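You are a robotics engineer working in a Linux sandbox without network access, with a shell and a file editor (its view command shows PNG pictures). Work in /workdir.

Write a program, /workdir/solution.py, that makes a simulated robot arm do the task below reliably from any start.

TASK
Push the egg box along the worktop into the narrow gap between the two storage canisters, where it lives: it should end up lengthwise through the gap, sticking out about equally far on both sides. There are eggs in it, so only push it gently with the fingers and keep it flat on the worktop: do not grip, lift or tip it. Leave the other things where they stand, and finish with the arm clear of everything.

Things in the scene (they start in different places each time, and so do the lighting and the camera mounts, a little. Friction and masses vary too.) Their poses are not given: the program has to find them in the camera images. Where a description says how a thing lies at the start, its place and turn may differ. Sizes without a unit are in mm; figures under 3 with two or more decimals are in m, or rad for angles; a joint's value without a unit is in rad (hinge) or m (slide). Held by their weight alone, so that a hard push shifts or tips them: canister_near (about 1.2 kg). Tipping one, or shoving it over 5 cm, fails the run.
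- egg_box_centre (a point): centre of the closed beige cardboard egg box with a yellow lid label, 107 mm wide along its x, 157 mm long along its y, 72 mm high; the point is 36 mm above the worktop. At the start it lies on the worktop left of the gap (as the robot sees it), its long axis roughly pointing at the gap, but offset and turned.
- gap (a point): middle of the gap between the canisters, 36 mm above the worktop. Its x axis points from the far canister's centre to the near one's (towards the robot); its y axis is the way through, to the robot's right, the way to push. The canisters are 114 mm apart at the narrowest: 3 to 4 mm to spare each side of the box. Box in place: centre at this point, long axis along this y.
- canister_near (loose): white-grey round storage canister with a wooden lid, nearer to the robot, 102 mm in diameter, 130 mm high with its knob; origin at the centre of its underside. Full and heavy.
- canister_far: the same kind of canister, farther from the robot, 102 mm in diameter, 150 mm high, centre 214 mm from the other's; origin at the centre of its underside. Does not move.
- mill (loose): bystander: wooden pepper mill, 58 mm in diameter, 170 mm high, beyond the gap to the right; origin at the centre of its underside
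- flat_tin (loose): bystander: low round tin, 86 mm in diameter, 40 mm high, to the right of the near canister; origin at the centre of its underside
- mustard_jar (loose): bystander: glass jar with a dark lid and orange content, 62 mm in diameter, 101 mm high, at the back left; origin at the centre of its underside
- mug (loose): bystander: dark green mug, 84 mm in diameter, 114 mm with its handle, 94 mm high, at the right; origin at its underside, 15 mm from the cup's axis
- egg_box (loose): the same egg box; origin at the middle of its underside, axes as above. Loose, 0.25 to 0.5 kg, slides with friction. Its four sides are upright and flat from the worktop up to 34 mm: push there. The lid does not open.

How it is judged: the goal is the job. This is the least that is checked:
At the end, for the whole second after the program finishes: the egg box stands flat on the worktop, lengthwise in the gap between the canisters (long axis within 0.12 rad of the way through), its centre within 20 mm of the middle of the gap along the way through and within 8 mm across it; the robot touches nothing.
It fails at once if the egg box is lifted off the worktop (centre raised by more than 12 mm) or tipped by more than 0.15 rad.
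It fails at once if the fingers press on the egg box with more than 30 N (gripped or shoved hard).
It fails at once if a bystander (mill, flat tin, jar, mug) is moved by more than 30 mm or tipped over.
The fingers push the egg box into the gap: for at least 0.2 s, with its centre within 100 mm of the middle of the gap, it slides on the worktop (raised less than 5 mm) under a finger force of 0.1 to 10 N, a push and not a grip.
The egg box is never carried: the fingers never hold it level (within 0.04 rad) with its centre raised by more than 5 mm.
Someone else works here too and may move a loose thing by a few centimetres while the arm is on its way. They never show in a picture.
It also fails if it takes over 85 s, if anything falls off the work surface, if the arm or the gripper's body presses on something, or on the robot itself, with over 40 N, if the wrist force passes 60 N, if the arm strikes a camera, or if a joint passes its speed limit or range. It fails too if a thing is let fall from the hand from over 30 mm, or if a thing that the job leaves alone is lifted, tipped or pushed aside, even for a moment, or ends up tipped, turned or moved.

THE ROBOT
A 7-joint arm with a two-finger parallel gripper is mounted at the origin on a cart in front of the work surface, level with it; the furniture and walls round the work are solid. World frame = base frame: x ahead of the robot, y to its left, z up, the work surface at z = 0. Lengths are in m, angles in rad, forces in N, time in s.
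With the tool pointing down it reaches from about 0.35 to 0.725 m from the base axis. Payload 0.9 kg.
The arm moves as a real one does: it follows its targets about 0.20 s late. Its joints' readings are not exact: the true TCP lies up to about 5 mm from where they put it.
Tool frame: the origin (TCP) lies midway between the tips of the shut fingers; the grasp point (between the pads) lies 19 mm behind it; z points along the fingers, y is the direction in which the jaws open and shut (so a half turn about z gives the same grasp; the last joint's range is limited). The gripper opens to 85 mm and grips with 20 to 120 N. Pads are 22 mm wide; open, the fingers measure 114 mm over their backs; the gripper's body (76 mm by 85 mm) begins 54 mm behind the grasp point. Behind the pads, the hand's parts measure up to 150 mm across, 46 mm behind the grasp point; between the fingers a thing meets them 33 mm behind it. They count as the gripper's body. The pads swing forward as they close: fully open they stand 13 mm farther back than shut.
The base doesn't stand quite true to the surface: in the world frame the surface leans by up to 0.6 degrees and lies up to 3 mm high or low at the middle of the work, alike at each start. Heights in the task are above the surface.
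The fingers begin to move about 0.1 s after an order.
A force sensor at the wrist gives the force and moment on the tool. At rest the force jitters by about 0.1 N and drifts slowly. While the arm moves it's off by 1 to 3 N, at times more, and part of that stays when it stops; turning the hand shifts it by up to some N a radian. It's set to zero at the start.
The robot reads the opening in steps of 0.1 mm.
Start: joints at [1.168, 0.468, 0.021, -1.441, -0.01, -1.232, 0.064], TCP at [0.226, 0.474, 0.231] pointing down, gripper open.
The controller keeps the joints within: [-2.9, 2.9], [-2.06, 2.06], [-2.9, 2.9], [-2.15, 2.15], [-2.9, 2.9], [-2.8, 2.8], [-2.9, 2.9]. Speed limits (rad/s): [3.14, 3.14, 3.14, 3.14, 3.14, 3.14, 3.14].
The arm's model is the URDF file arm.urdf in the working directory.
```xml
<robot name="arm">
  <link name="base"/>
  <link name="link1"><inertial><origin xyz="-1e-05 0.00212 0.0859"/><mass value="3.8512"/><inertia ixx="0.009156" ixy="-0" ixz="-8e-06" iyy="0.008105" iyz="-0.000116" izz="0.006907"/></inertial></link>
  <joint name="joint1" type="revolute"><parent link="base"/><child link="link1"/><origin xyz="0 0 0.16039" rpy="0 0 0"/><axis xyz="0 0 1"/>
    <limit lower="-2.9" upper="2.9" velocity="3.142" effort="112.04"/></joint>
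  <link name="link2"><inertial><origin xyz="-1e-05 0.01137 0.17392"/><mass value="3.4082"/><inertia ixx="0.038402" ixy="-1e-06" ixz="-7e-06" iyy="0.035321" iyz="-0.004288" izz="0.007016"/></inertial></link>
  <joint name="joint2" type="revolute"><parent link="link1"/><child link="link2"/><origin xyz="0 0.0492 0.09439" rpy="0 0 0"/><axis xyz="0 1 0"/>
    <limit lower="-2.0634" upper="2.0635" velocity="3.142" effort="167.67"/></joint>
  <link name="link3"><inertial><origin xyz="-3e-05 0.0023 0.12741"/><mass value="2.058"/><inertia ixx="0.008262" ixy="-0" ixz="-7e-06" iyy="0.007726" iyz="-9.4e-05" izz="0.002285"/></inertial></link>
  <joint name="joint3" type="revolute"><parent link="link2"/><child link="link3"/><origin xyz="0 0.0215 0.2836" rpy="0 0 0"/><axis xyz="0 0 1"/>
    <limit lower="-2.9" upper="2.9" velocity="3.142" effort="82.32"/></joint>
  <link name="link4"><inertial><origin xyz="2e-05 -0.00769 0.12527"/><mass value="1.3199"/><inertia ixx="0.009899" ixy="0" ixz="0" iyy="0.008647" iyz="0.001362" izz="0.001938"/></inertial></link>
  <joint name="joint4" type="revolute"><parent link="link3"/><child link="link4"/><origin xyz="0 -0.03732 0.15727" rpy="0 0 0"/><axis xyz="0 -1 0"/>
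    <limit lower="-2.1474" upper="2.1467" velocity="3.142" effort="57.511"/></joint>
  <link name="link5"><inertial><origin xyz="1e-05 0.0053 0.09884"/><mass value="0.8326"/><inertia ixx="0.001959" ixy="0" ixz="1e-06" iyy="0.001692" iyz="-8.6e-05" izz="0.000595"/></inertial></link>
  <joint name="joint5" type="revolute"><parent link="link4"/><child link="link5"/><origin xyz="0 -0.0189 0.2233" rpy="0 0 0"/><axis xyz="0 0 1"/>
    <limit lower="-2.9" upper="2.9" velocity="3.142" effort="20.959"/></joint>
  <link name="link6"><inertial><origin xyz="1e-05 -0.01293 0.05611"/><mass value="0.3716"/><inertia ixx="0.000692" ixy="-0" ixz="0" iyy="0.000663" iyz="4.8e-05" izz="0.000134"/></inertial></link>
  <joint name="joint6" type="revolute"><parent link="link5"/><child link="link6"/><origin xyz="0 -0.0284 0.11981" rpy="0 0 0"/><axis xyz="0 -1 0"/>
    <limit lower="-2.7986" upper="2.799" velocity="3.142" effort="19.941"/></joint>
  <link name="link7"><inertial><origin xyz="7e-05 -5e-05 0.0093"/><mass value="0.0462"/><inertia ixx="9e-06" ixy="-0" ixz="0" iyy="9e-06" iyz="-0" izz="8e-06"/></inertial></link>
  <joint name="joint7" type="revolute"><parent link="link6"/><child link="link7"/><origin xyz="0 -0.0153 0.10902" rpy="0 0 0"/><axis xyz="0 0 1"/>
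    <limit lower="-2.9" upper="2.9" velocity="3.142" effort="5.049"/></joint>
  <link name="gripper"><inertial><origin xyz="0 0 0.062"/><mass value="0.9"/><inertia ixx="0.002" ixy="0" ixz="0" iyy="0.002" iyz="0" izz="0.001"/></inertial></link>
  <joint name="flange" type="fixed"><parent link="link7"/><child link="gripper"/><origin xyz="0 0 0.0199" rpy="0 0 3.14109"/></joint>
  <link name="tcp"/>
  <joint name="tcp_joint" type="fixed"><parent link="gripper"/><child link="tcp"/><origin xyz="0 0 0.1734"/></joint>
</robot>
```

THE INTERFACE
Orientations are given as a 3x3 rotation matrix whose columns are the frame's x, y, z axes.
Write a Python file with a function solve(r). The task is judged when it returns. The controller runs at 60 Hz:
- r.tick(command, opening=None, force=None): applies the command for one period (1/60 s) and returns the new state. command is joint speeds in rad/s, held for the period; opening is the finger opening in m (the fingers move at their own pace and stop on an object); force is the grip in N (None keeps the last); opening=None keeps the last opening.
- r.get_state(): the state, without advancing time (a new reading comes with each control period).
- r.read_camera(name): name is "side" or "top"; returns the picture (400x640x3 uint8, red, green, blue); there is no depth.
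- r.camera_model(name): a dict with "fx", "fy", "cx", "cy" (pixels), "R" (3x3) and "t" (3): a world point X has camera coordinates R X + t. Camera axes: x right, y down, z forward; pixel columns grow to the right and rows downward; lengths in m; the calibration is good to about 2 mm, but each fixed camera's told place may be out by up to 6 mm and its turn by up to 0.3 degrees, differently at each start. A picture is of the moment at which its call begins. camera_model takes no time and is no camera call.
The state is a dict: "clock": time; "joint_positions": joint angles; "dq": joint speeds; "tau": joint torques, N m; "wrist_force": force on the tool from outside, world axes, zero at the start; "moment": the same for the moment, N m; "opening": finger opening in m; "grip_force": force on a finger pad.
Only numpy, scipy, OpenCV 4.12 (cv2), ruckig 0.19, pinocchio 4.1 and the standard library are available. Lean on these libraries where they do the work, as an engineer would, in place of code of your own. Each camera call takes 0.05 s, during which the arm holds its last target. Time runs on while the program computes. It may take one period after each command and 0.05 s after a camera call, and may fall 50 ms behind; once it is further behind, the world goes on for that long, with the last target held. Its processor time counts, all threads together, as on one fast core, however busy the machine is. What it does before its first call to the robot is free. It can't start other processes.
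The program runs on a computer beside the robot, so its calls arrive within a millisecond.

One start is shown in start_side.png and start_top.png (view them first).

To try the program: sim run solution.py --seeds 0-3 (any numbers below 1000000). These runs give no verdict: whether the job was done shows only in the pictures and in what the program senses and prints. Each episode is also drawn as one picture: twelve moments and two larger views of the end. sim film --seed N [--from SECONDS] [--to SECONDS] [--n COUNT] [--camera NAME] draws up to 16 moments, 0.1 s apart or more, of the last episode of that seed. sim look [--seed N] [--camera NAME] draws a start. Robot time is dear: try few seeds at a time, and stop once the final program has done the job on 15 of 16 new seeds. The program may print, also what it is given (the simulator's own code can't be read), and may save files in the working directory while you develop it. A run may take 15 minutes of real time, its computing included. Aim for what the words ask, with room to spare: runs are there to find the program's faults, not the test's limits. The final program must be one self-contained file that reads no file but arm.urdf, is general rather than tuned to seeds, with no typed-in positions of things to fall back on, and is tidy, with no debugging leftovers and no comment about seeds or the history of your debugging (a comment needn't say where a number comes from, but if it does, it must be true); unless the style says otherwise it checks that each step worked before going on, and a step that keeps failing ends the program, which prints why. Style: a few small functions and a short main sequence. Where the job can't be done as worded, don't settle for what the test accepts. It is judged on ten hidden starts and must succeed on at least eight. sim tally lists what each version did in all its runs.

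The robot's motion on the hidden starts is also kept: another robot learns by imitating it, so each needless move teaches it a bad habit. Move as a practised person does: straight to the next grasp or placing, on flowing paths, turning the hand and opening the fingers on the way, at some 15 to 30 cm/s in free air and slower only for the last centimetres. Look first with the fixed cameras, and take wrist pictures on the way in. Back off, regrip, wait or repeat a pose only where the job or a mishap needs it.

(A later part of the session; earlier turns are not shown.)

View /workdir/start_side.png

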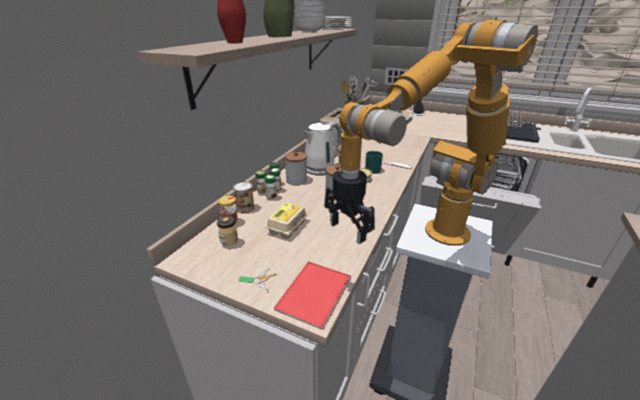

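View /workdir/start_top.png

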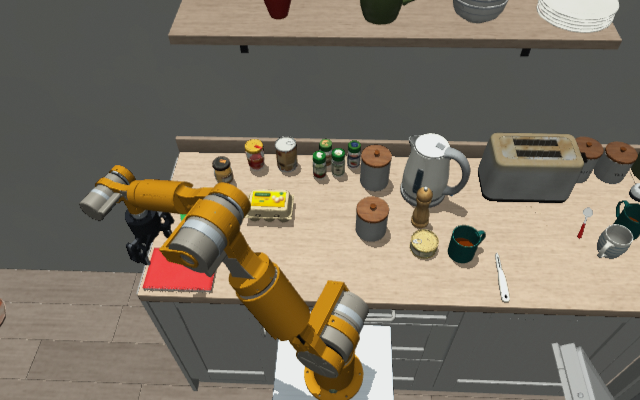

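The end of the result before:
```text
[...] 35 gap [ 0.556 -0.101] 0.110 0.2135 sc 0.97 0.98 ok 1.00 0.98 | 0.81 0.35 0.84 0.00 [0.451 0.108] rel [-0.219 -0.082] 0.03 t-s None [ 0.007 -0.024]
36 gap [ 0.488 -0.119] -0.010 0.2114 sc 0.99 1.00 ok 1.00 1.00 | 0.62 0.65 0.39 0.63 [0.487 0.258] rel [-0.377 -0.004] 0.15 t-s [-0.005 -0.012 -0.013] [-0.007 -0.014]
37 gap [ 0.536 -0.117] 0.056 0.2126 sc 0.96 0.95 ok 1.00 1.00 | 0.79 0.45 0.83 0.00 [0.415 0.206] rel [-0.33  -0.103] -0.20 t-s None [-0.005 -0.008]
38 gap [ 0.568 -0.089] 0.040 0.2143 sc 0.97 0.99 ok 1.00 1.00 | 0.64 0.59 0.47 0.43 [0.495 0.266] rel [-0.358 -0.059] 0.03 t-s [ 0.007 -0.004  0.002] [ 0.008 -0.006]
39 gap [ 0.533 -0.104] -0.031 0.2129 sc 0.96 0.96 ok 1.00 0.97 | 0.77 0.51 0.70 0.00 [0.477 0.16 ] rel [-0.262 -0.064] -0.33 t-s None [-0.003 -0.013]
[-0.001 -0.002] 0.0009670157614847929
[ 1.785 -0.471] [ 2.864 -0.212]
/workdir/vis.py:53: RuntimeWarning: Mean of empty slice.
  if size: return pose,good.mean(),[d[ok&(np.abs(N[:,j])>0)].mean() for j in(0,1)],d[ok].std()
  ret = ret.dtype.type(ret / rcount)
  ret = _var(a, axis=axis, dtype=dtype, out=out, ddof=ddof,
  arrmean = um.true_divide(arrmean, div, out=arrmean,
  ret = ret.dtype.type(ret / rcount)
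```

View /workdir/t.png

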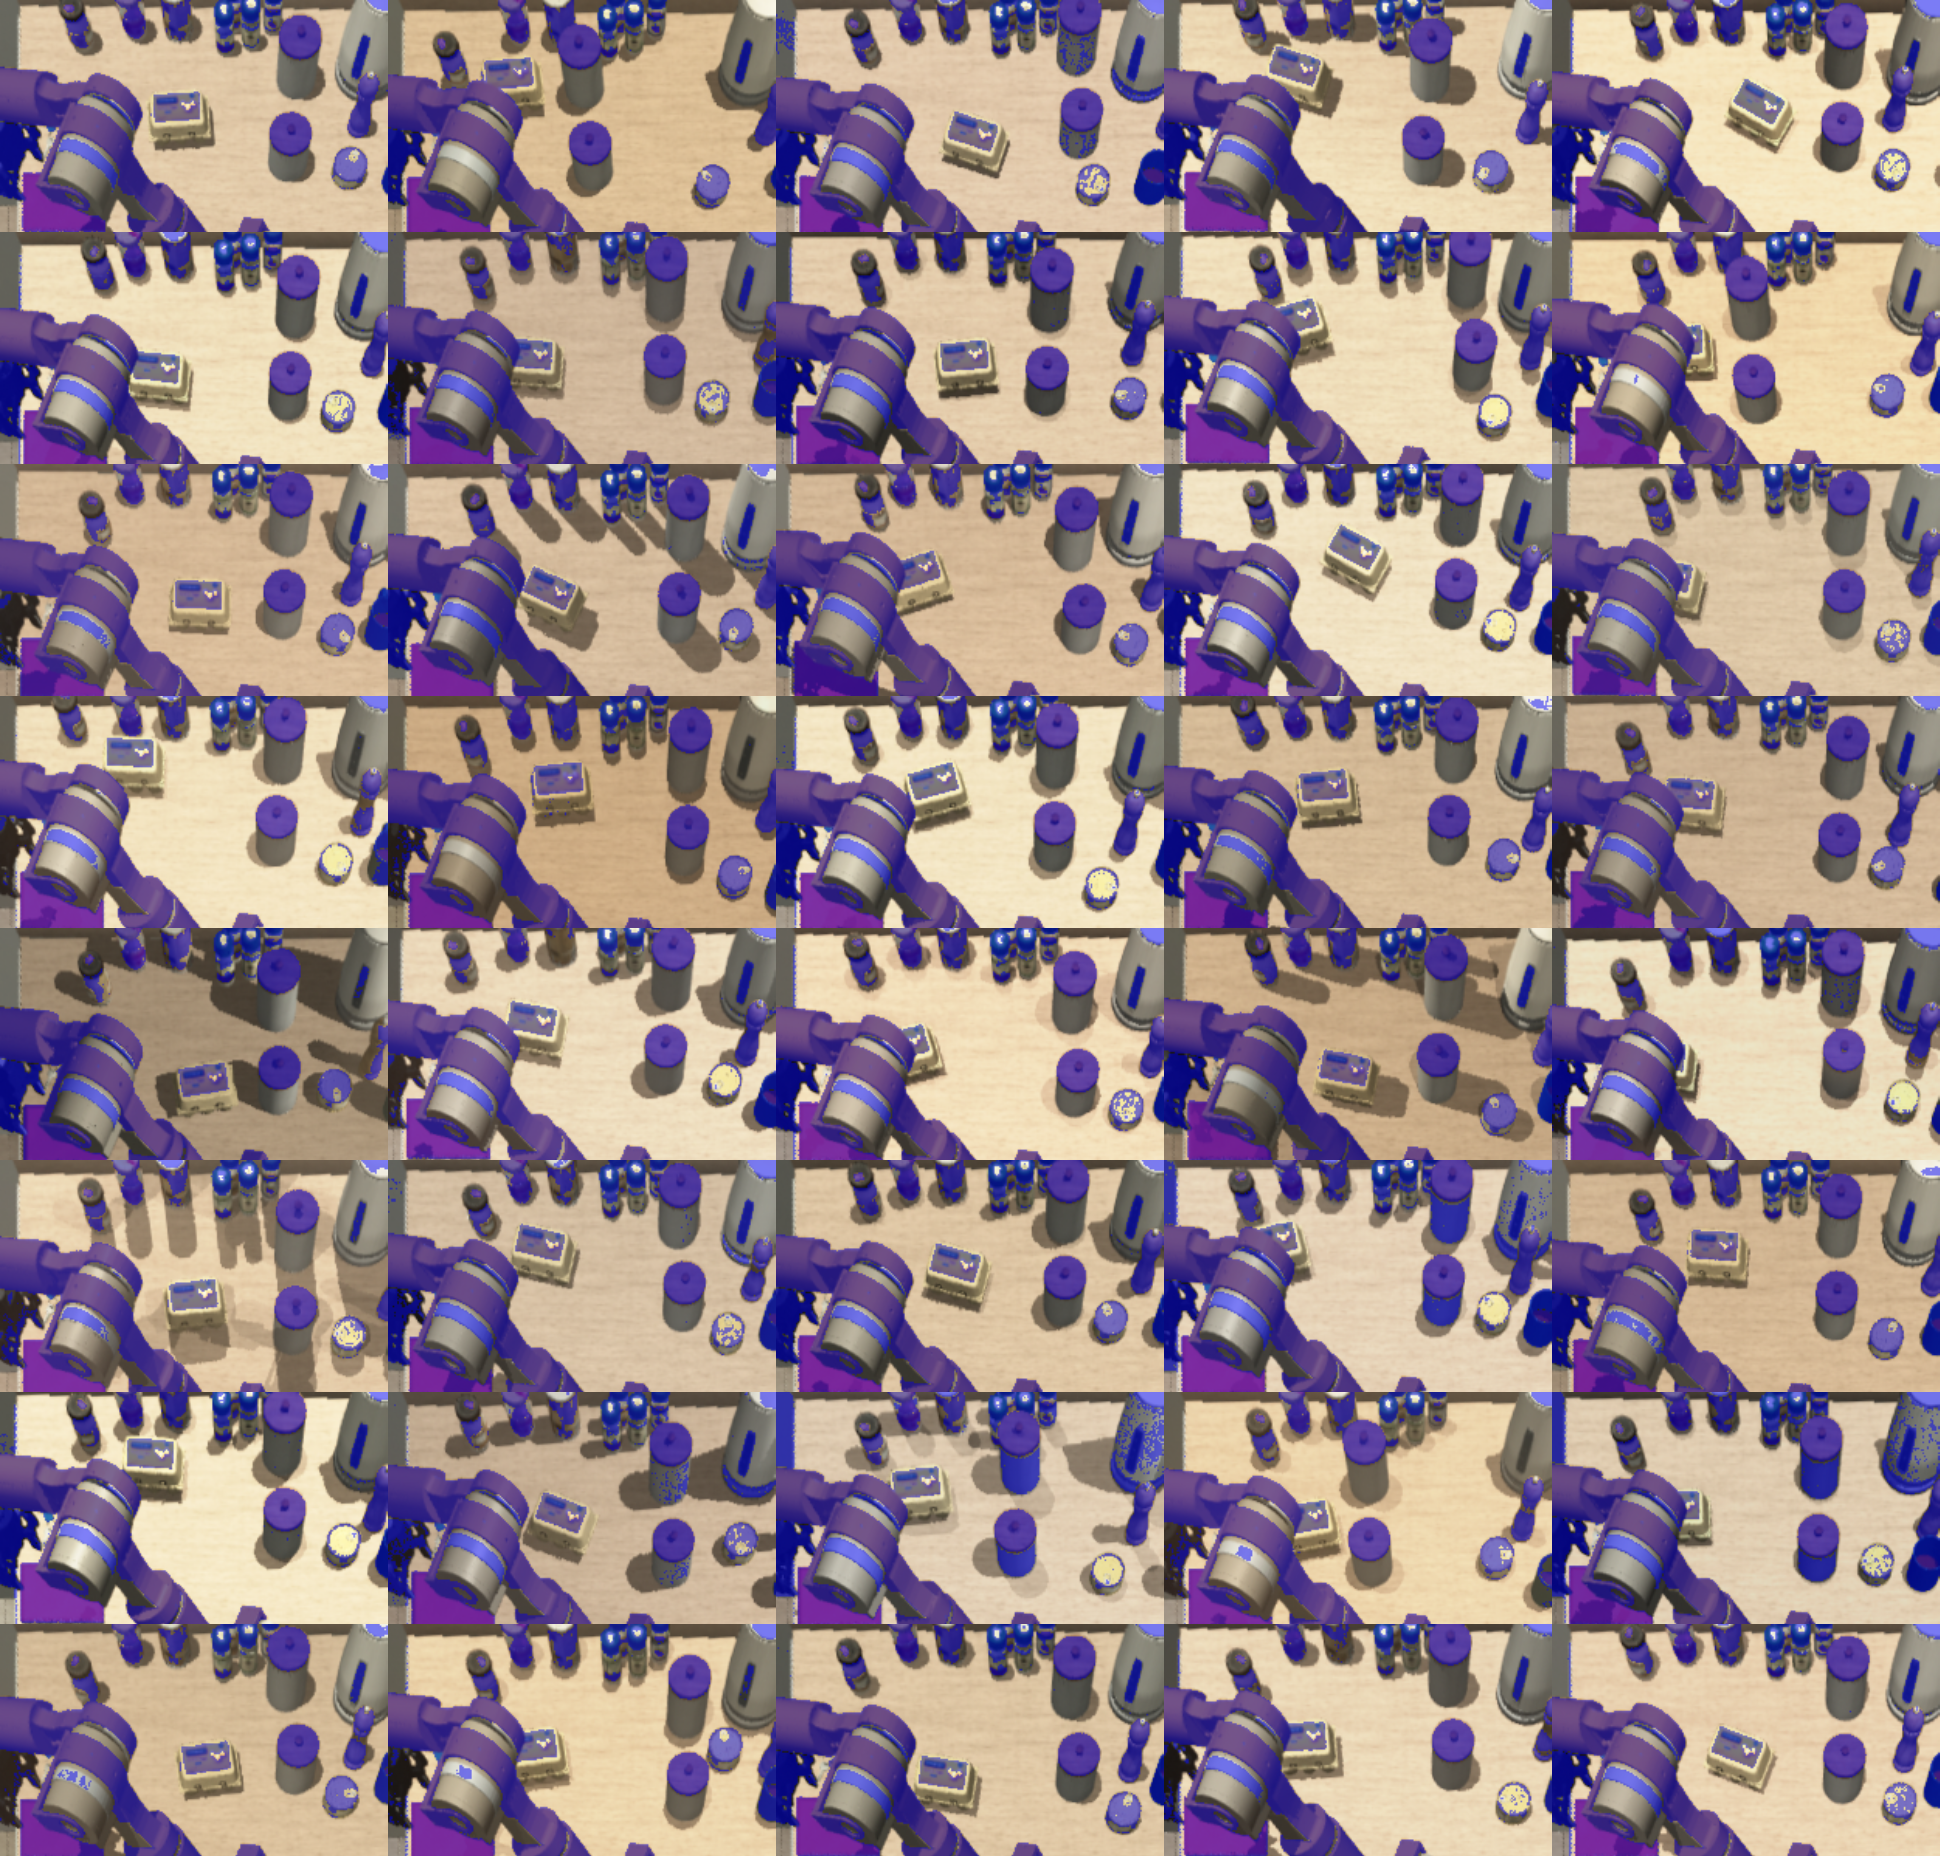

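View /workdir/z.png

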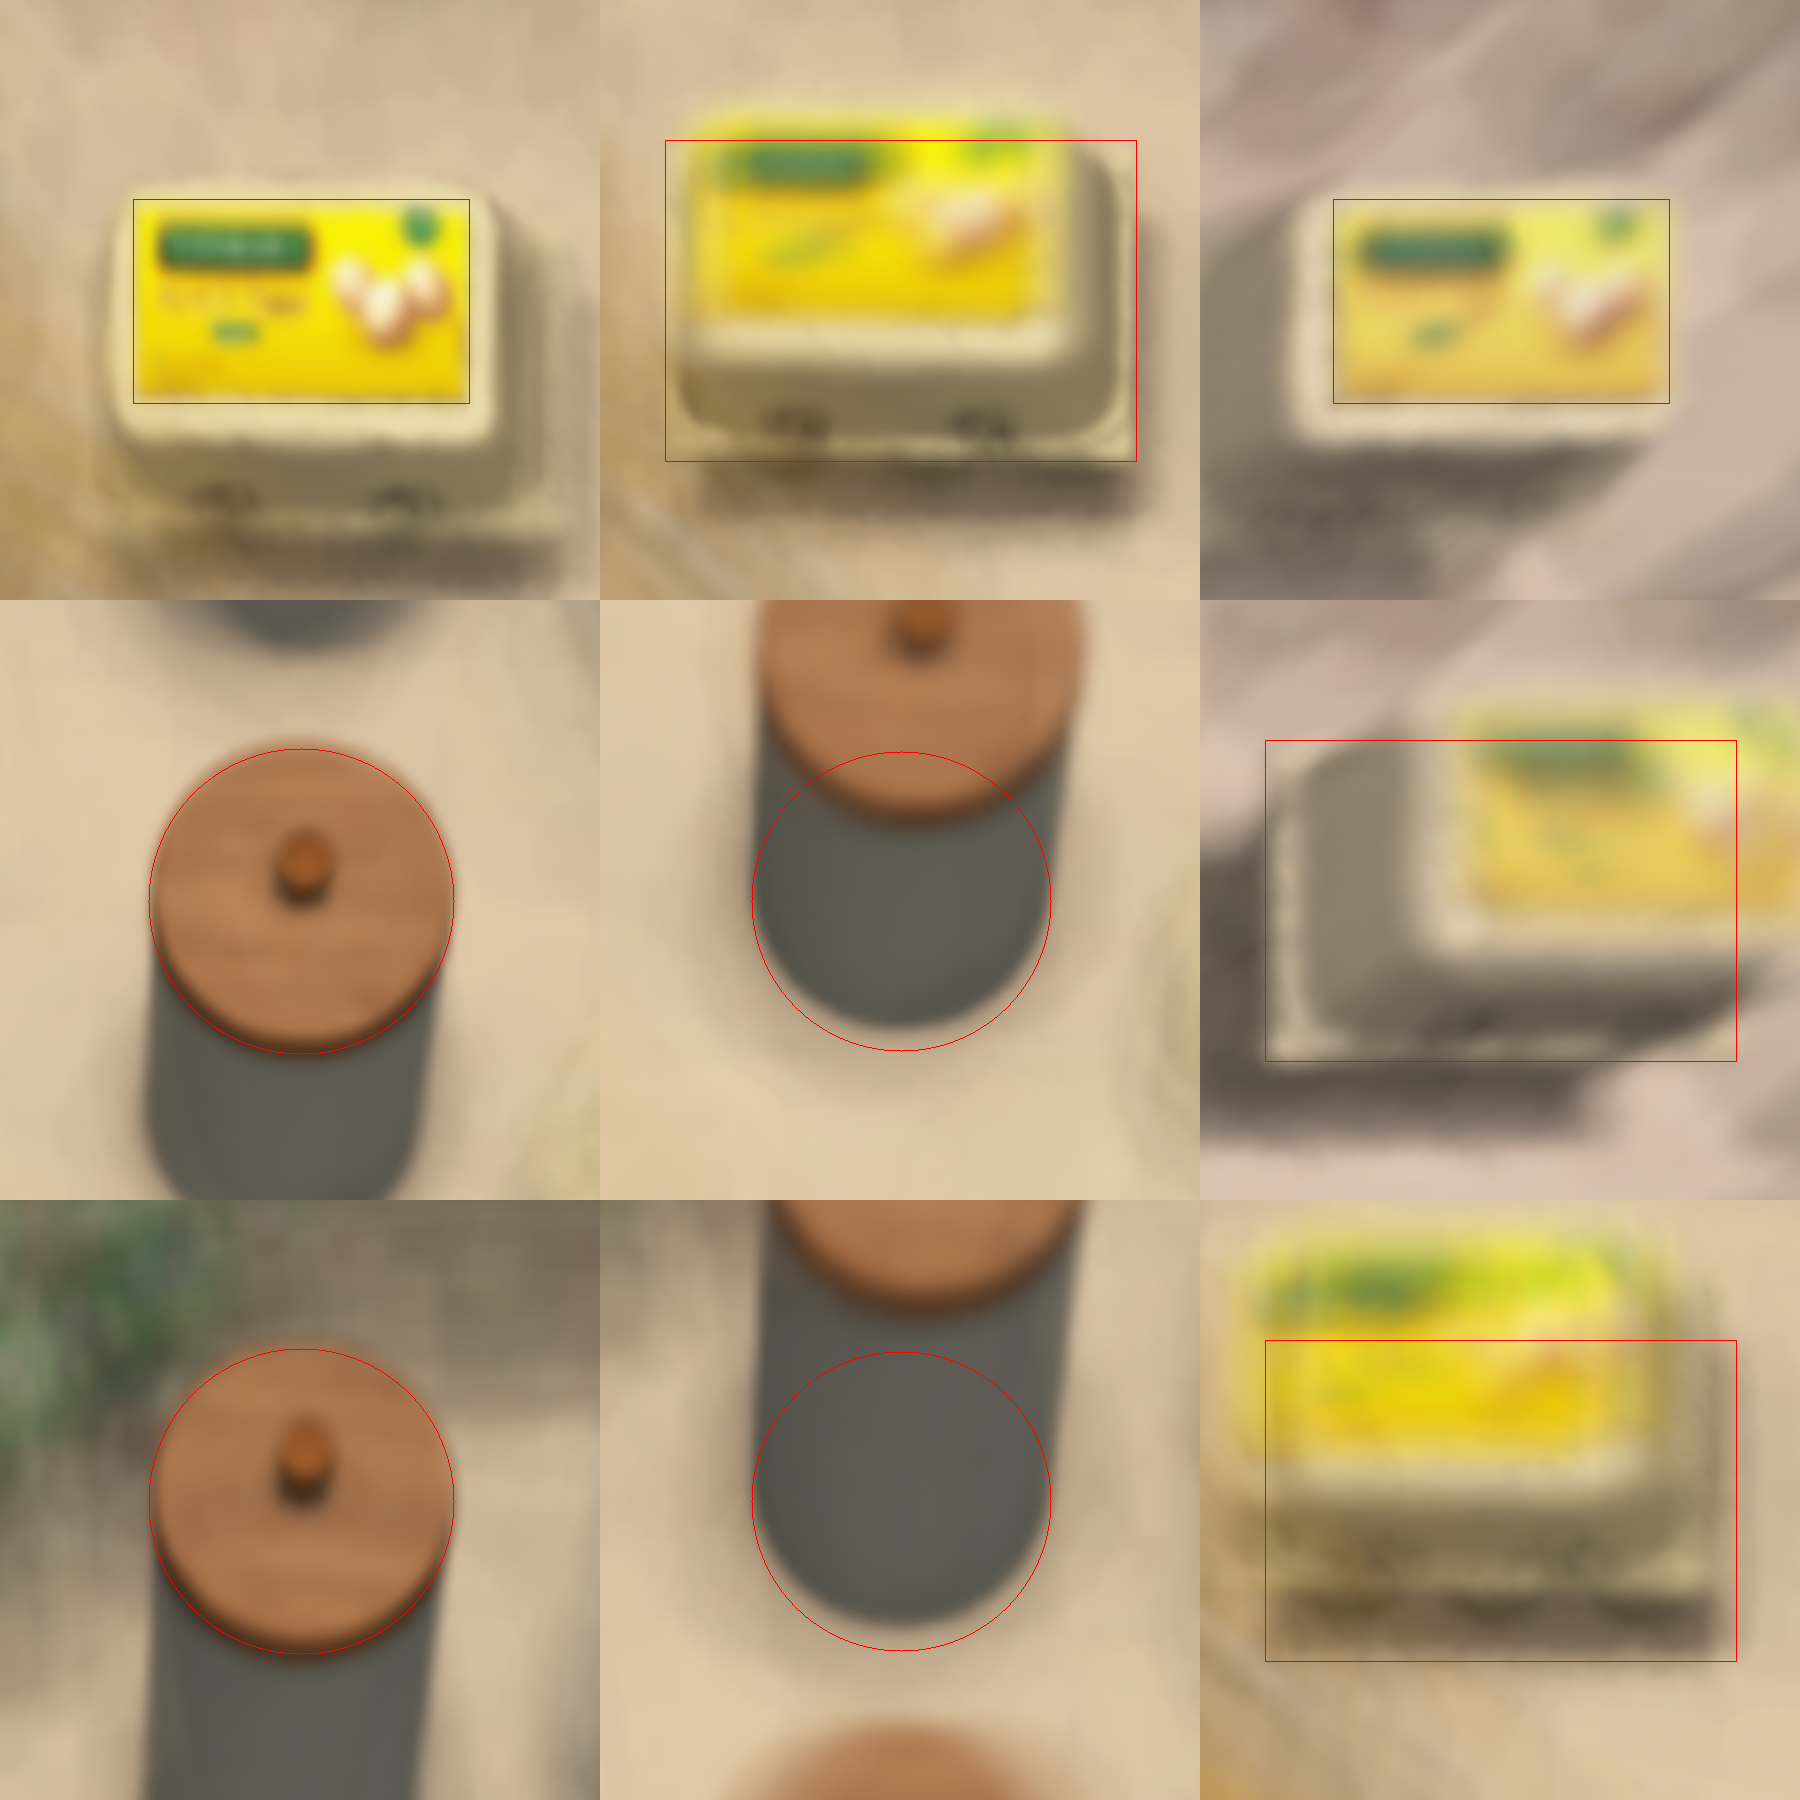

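```bash
cd /workdir; cat > k.py <<'E'
import pinocchio as pin, numpy as np
np.set_printoptions(precision=2,suppress=True,linewidth=200)
M=pin.buildModelFromUrdf('arm.urdf');Dt=M.createData();F=M.getFrameId('tcp')
q0=np.array([1.168,0.468,0.021,-1.441,-0.01,-1.232,0.064])
pin.framesForwardKinematics(M,Dt,q0);print(Dt.oMf[F]);print(np.array([o.translation for o in Dt.oMi]))
def ik(p,yaw,q3,q=q0):
    q=q.copy();R=pin.rpy.rpyToMatrix(np.pi,0,yaw)
    fr=[0,1,3,4,5,6]
    for i in range(150):
        q[2]+=np.clip(q3-q[2],-.03,.03)
        J=pin.computeFrameJacobian(M,Dt,q,F,pin.LOCAL_WORLD_ALIGNED)[:,fr];T=pin.updateFramePlacement(M,Dt,F)
        e=np.r_[p-T.translation,pin.log3(R@T.rotation.T)]
        d=np.linalg.solve(J.T@J+1e-4*np.eye(6),J.T@e);q[fr]+=d*min(1,.1/abs(d).max())
    return q,np.linalg.norm(e)
eye=np.array([-.51,-.015,1.39])
def vis(q,b):
    pin.forwardKinematics(M,Dt,q);P=np.array([o.translation for o in Dt.oMi][2:])
    S=np.vstack([np.linspace(a,c,10) for a,c in zip(P[:-1],P[1:])])
    d=eye-b;d/=np.linalg.norm(d);return np.linalg.norm(np.cross(S-b,d),axis=1).min()
for p,yaw in(((.63,.40),1.57),((.55,.42),1.57),((.47,.4),1.57),((.45,.22),1.57),((.55,.1),1.57),((.5,-.04),1.57),((.58,-.04),1.57),((.33,.14),0),((.68,.32),0)):
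    print(p)
    for q3 in(-1.3,-1,-.7,-.4,0,.4,.8):
        q,e=ik(np.r_[p,.011],yaw+(0 if np.cos(np.arctan2(Dt.oMf[F].rotation[1,0],1))>2 else 0)+np.pi*0,q3)
        pin.forwardKinematics(M,Dt,q);el=Dt.oMi[4].translation.copy()
        print('  ',q3,q,'%.4f'%e,el,'vis %.3f'%vis(q,np.r_[p[0],p[1]-.09,.072]))
E
python k.py
```

```text
  R =
    0.429766      0.90294  0.000223116
     0.90294    -0.429766  0.000661672
 0.000693338 -8.29039e-05           -1
  p = 0.225956  0.47408 0.231582

[[ 0.    0.    0.  ]
 [ 0.    0.    0.16]
 [-0.05  0.02  0.25]
 [-0.01  0.15  0.51]
 [ 0.05  0.2   0.65]
 [ 0.14  0.39  0.57]
 [ 0.21  0.48  0.53]
 [ 0.23  0.47  0.42]]
(0.63, 0.4)
   -1.3 [ 0.72  1.52 -1.3  -0.41  1.3  -1.51 -1.24] 0.0000 [0.29 0.33 0.31] vis 0.120
   -1 [ 0.73  1.45 -1.   -0.42  1.   -1.46 -1.2 ] 0.0000 [0.29 0.33 0.34] vis 0.112
   -0.7 [ 0.72  1.39 -0.7  -0.46  0.7  -1.4  -1.15] 0.0000 [0.3  0.31 0.36] vis 0.100
   -0.4 [ 0.69  1.31 -0.4  -0.51  0.4  -1.35 -1.08] 0.0000 [0.3  0.3  0.38] vis 0.080
   0 [ 0.6   1.23  0.   -0.61 -0.   -1.3  -0.96] 0.0000 [0.32 0.26 0.4 ] vis 0.040
   0.4 [ 0.48  1.17  0.4  -0.73 -0.38 -1.29 -0.82] 0.0000 [0.35 0.22 0.41] vis 0.010
   0.8 [ 0.32  1.17  0.8  -0.85 -0.74 -1.34 -0.66] 0.0000 [0.38 0.17 0.4 ] vis 0.051
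(0.55, 0.42)
   -1.3 [ 0.95  1.47 -1.3  -0.74  1.31 -1.46 -1.34] 0.0000 [0.2  0.39 0.33] vis 0.137
   -1 [ 0.94  1.37 -1.   -0.77  1.01 -1.35 -1.27] 0.0000 [0.21 0.37 0.37] vis 0.137
   -0.7 [ 0.9   1.26 -0.7  -0.81  0.7  -1.25 -1.18] 0.0000 [0.22 0.35 0.41] vis 0.117
   -0.4 [ 0.83  1.17 -0.4  -0.87  0.4  -1.17 -1.07] 0.0000 [0.24 0.32 0.44] vis 0.080
   0 [ 0.69  1.06  0.   -0.98 -0.   -1.1  -0.88] 0.0000 [0.27 0.27 0.47] vis 0.027
   0.4 [ 0.51  1.02  0.4  -1.09 -0.38 -1.1  -0.66] 0.0000 [0.32 0.22 0.47] vis 0.031
   0.8 [ 0.31  1.04  0.8  -1.2  -0.73 -1.18 -0.45] 0.0000 [0.36 0.16 0.45] vis 0.086
(0.47, 0.4)
   -1.3 [ 1.14  1.43 -1.3  -1.09  1.32 -1.4  -1.48] 0.0000 [0.13 0.42 0.35] vis 0.134
   -1 [ 1.11  1.28 -1.   -1.11  1.02 -1.23 -1.39] 0.0000 [0.14 0.39 0.41] vis 0.134
   -0.7 [ 1.05  1.14 -0.7  -1.16  0.72 -1.09 -1.25] 0.0000 [0.16 0.36 0.46] vis 0.123
   -0.4 [ 0.94  1.02 -0.4  -1.22  0.41 -0.98 -1.08] 0.0000 [0.19 0.32 0.5 ] vis 0.079
   0 [ 0.75  0.91  0.   -1.33 -0.   -0.9  -0.82] 0.0000 [0.23 0.26 0.53] vis 0.020
   0.4 [ 0.52  0.86  0.4  -1.45 -0.39 -0.91 -0.54] 0.0000 [0.28 0.2  0.53] vis 0.037
   0.8 [ 0.28  0.9   0.8  -1.55 -0.73 -1.01 -0.28] 0.0000 [0.34 0.14 0.51] vis 0.089
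(0.45, 0.22)
   -1.3 [ 1.05  1.36 -1.3  -1.51  1.34 -1.32 -1.98] 0.0000 [0.16 0.4  0.38] vis 0.126
   -1 [ 1.    1.15 -1.   -1.54  1.07 -1.07 -1.85] 0.0000 [0.17 0.36 0.46] vis 0.126
   -0.7 [ 0.9   0.97 -0.7  -1.58  0.77 -0.88 -1.66] 0.0000 [0.18 0.3  0.52] vis 0.126
   -0.4 [ 0.76  0.84 -0.4  -1.65  0.44 -0.74 -1.42] 0.0000 [0.21 0.25 0.56] vis 0.124
   0 [ 0.51  0.72  0.   -1.77 -0.   -0.65 -1.06] 0.0000 [0.24 0.17 0.59] vis 0.072
   0.4 [ 0.23  0.68  0.4  -1.88 -0.41 -0.66 -0.69] 0.0000 [0.27 0.1  0.59] vis 0.024
   0.8 [-0.05  0.72  0.8  -1.98 -0.75 -0.77 -0.38] 0.0000 [0.31 0.03 0.57] vis 0.030
(0.55, 0.1)
   -1.3 [ 0.7   1.4  -1.3  -1.31  1.33 -1.36 -2.13] 0.0000 [0.29 0.32 0.37] vis 0.123
   -1 [ 0.66  1.21 -1.   -1.34  1.04 -1.15 -2.02] 0.0000 [0.29 0.29 0.44] vis 0.123
   -0.7 [ 0.58  1.05 -0.7  -1.38  0.74 -0.98 -1.86] 0.0000 [0.29 0.24 0.49] vis 0.123
   -0.4 [ 0.45  0.92 -0.4  -1.45  0.42 -0.86 -1.65] 0.0000 [0.29 0.18 0.53] vis 0.123
   0 [ 0.23  0.81  0.   -1.56 -0.   -0.77 -1.34] 0.0000 [0.3  0.11 0.56] vis 0.111
   0.4 [-0.03  0.77  0.4  -1.68 -0.39 -0.78 -1.01] 0.0000 [0.32 0.03 0.56] vis 0.055
   0.8 [-0.29  0.81  0.8  -1.77 -0.73 -0.89 -0.73] 0.0000 [ 0.34 -0.05  0.54] vis 0.006
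(0.5, -0.04)
   -1.3 [ 0.51  1.36 -1.3  -1.51  1.34 -1.32 -2.51] 0.0000 [0.34 0.26 0.38] vis 0.115
   -1 [ 0.47  1.15 -1.   -1.53  1.07 -1.07 -2.38] 0.0000 [0.33 0.22 0.46] vis 0.115
   -0.7 [ 0.37  0.97 -0.7  -1.58  0.77 -0.88 -2.19] 0.0000 [0.31 0.17 0.52] vis 0.115
   -0.4 [ 0.22  0.84 -0.4  -1.65  0.44 -0.74 -1.96] 0.0000 [0.3  0.11 0.56] vis 0.115
   0 [-0.02  0.72  0.   -1.76  0.   -0.66 -1.59] 0.0000 [0.29 0.03 0.59] vis 0.115
   0.4 [-0.3   0.68  0.4  -1.88 -0.41 -0.66 -1.23] 0.0000 [ 0.29 -0.05  0.59] vis 0.099
   0.8 [-0.59  0.72  0.8  -1.98 -0.75 -0.77 -0.91] 0.0000 [ 0.28 -0.13  0.57] vis 0.041
(0.58, -0.04)
   -1.3 [ 0.42  1.41 -1.3  -1.23  1.32 -1.38 -2.33] 0.0000 [0.37 0.23 0.36] vis 0.118
   -1 [ 0.39  1.24 -1.   -1.25  1.04 -1.18 -2.23] 0.0000 [0.36 0.2  0.43] vis 0.118
   -0.7 [ 0.31  1.08 -0.7  -1.3   0.73 -1.02 -2.08] 0.0000 [0.35 0.16 0.48] vis 0.118
   -0.4 [ 0.19  0.96 -0.4  -1.37  0.42 -0.9  -1.89] 0.0000 [0.34 0.1  0.52] vis 0.118
   0 [-0.02  0.85  0.   -1.48  0.   -0.82 -1.59] 0.0000 [0.33 0.03 0.55] vis 0.118
   0.4 [-0.27  0.8   0.4  -1.59 -0.39 -0.83 -1.28] 0.0000 [ 0.33 -0.05  0.55] vis 0.083
   0.8 [-0.52  0.84  0.8  -1.69 -0.73 -0.93 -1.  ] 0.0000 [ 0.32 -0.14  0.53] vis 0.021
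(0.33, 0.14)
   -1.3 [ 1.13  1.29 -1.3  -1.95  1.39 -1.22 -0.75] 0.0000 [0.12 0.4  0.41] vis 0.118
   -1 [ 1.07  1.01 -1.   -1.97  1.16 -0.89 -0.59] 0.0000 [0.13 0.34 0.52] vis 0.118
   -0.7 [ 0.94  0.8  -0.7  -2.02  0.88 -0.65 -0.35] 0.0000 [0.14 0.27 0.58] vis 0.118
   -0.4 [ 0.77  0.66 -0.4  -2.09  0.53 -0.49 -0.04] 0.0000 [0.16 0.21 0.61] vis 0.115
   0 [ 0.48  0.55  0.   -2.21 -0.   -0.38  0.48] 0.0000 [0.19 0.14 0.63] vis 0.083
   0.4 [ 0.16  0.5   0.4  -2.34 -0.52 -0.38  1.  ] 0.0000 [0.22 0.07 0.64] vis 0.050
   0.8 [-0.16  0.52  0.8  -2.43 -0.87 -0.49  1.38] 0.0000 [0.25 0.01 0.62] vis 0.016
(0.68, 0.32)
   -1.3 [ 0.58  1.52 -1.3  -0.36  1.3  -1.52  0.23] 0.0000 [0.33 0.29 0.31] vis 0.129
   -1 [ 0.58  1.47 -1.   -0.38  1.   -1.47  0.27] 0.0000 [0.33 0.28 0.33] vis 0.123
   -0.7 [ 0.58  1.4  -0.7  -0.41  0.7  -1.42  0.31] 0.0000 [0.34 0.27 0.35] vis 0.112
   -0.4 [ 0.55  1.33 -0.4  -0.47  0.4  -1.38  0.37] 0.0000 [0.34 0.25 0.37] vis 0.096
   0 [ 0.48  1.25  0.   -0.57 -0.   -1.33  0.48] 0.0000 [0.36 0.22 0.4 ] vis 0.060
   0.4 [ 0.36  1.19  0.4  -0.69 -0.38 -1.32  0.62] 0.0000 [0.38 0.18 0.41] vis 0.012
   0.8 [ 0.21  1.18  0.8  -0.81 -0.75 -1.36  0.77] 0.0000 [0.4  0.13 0.4 ] vis 0.031
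```

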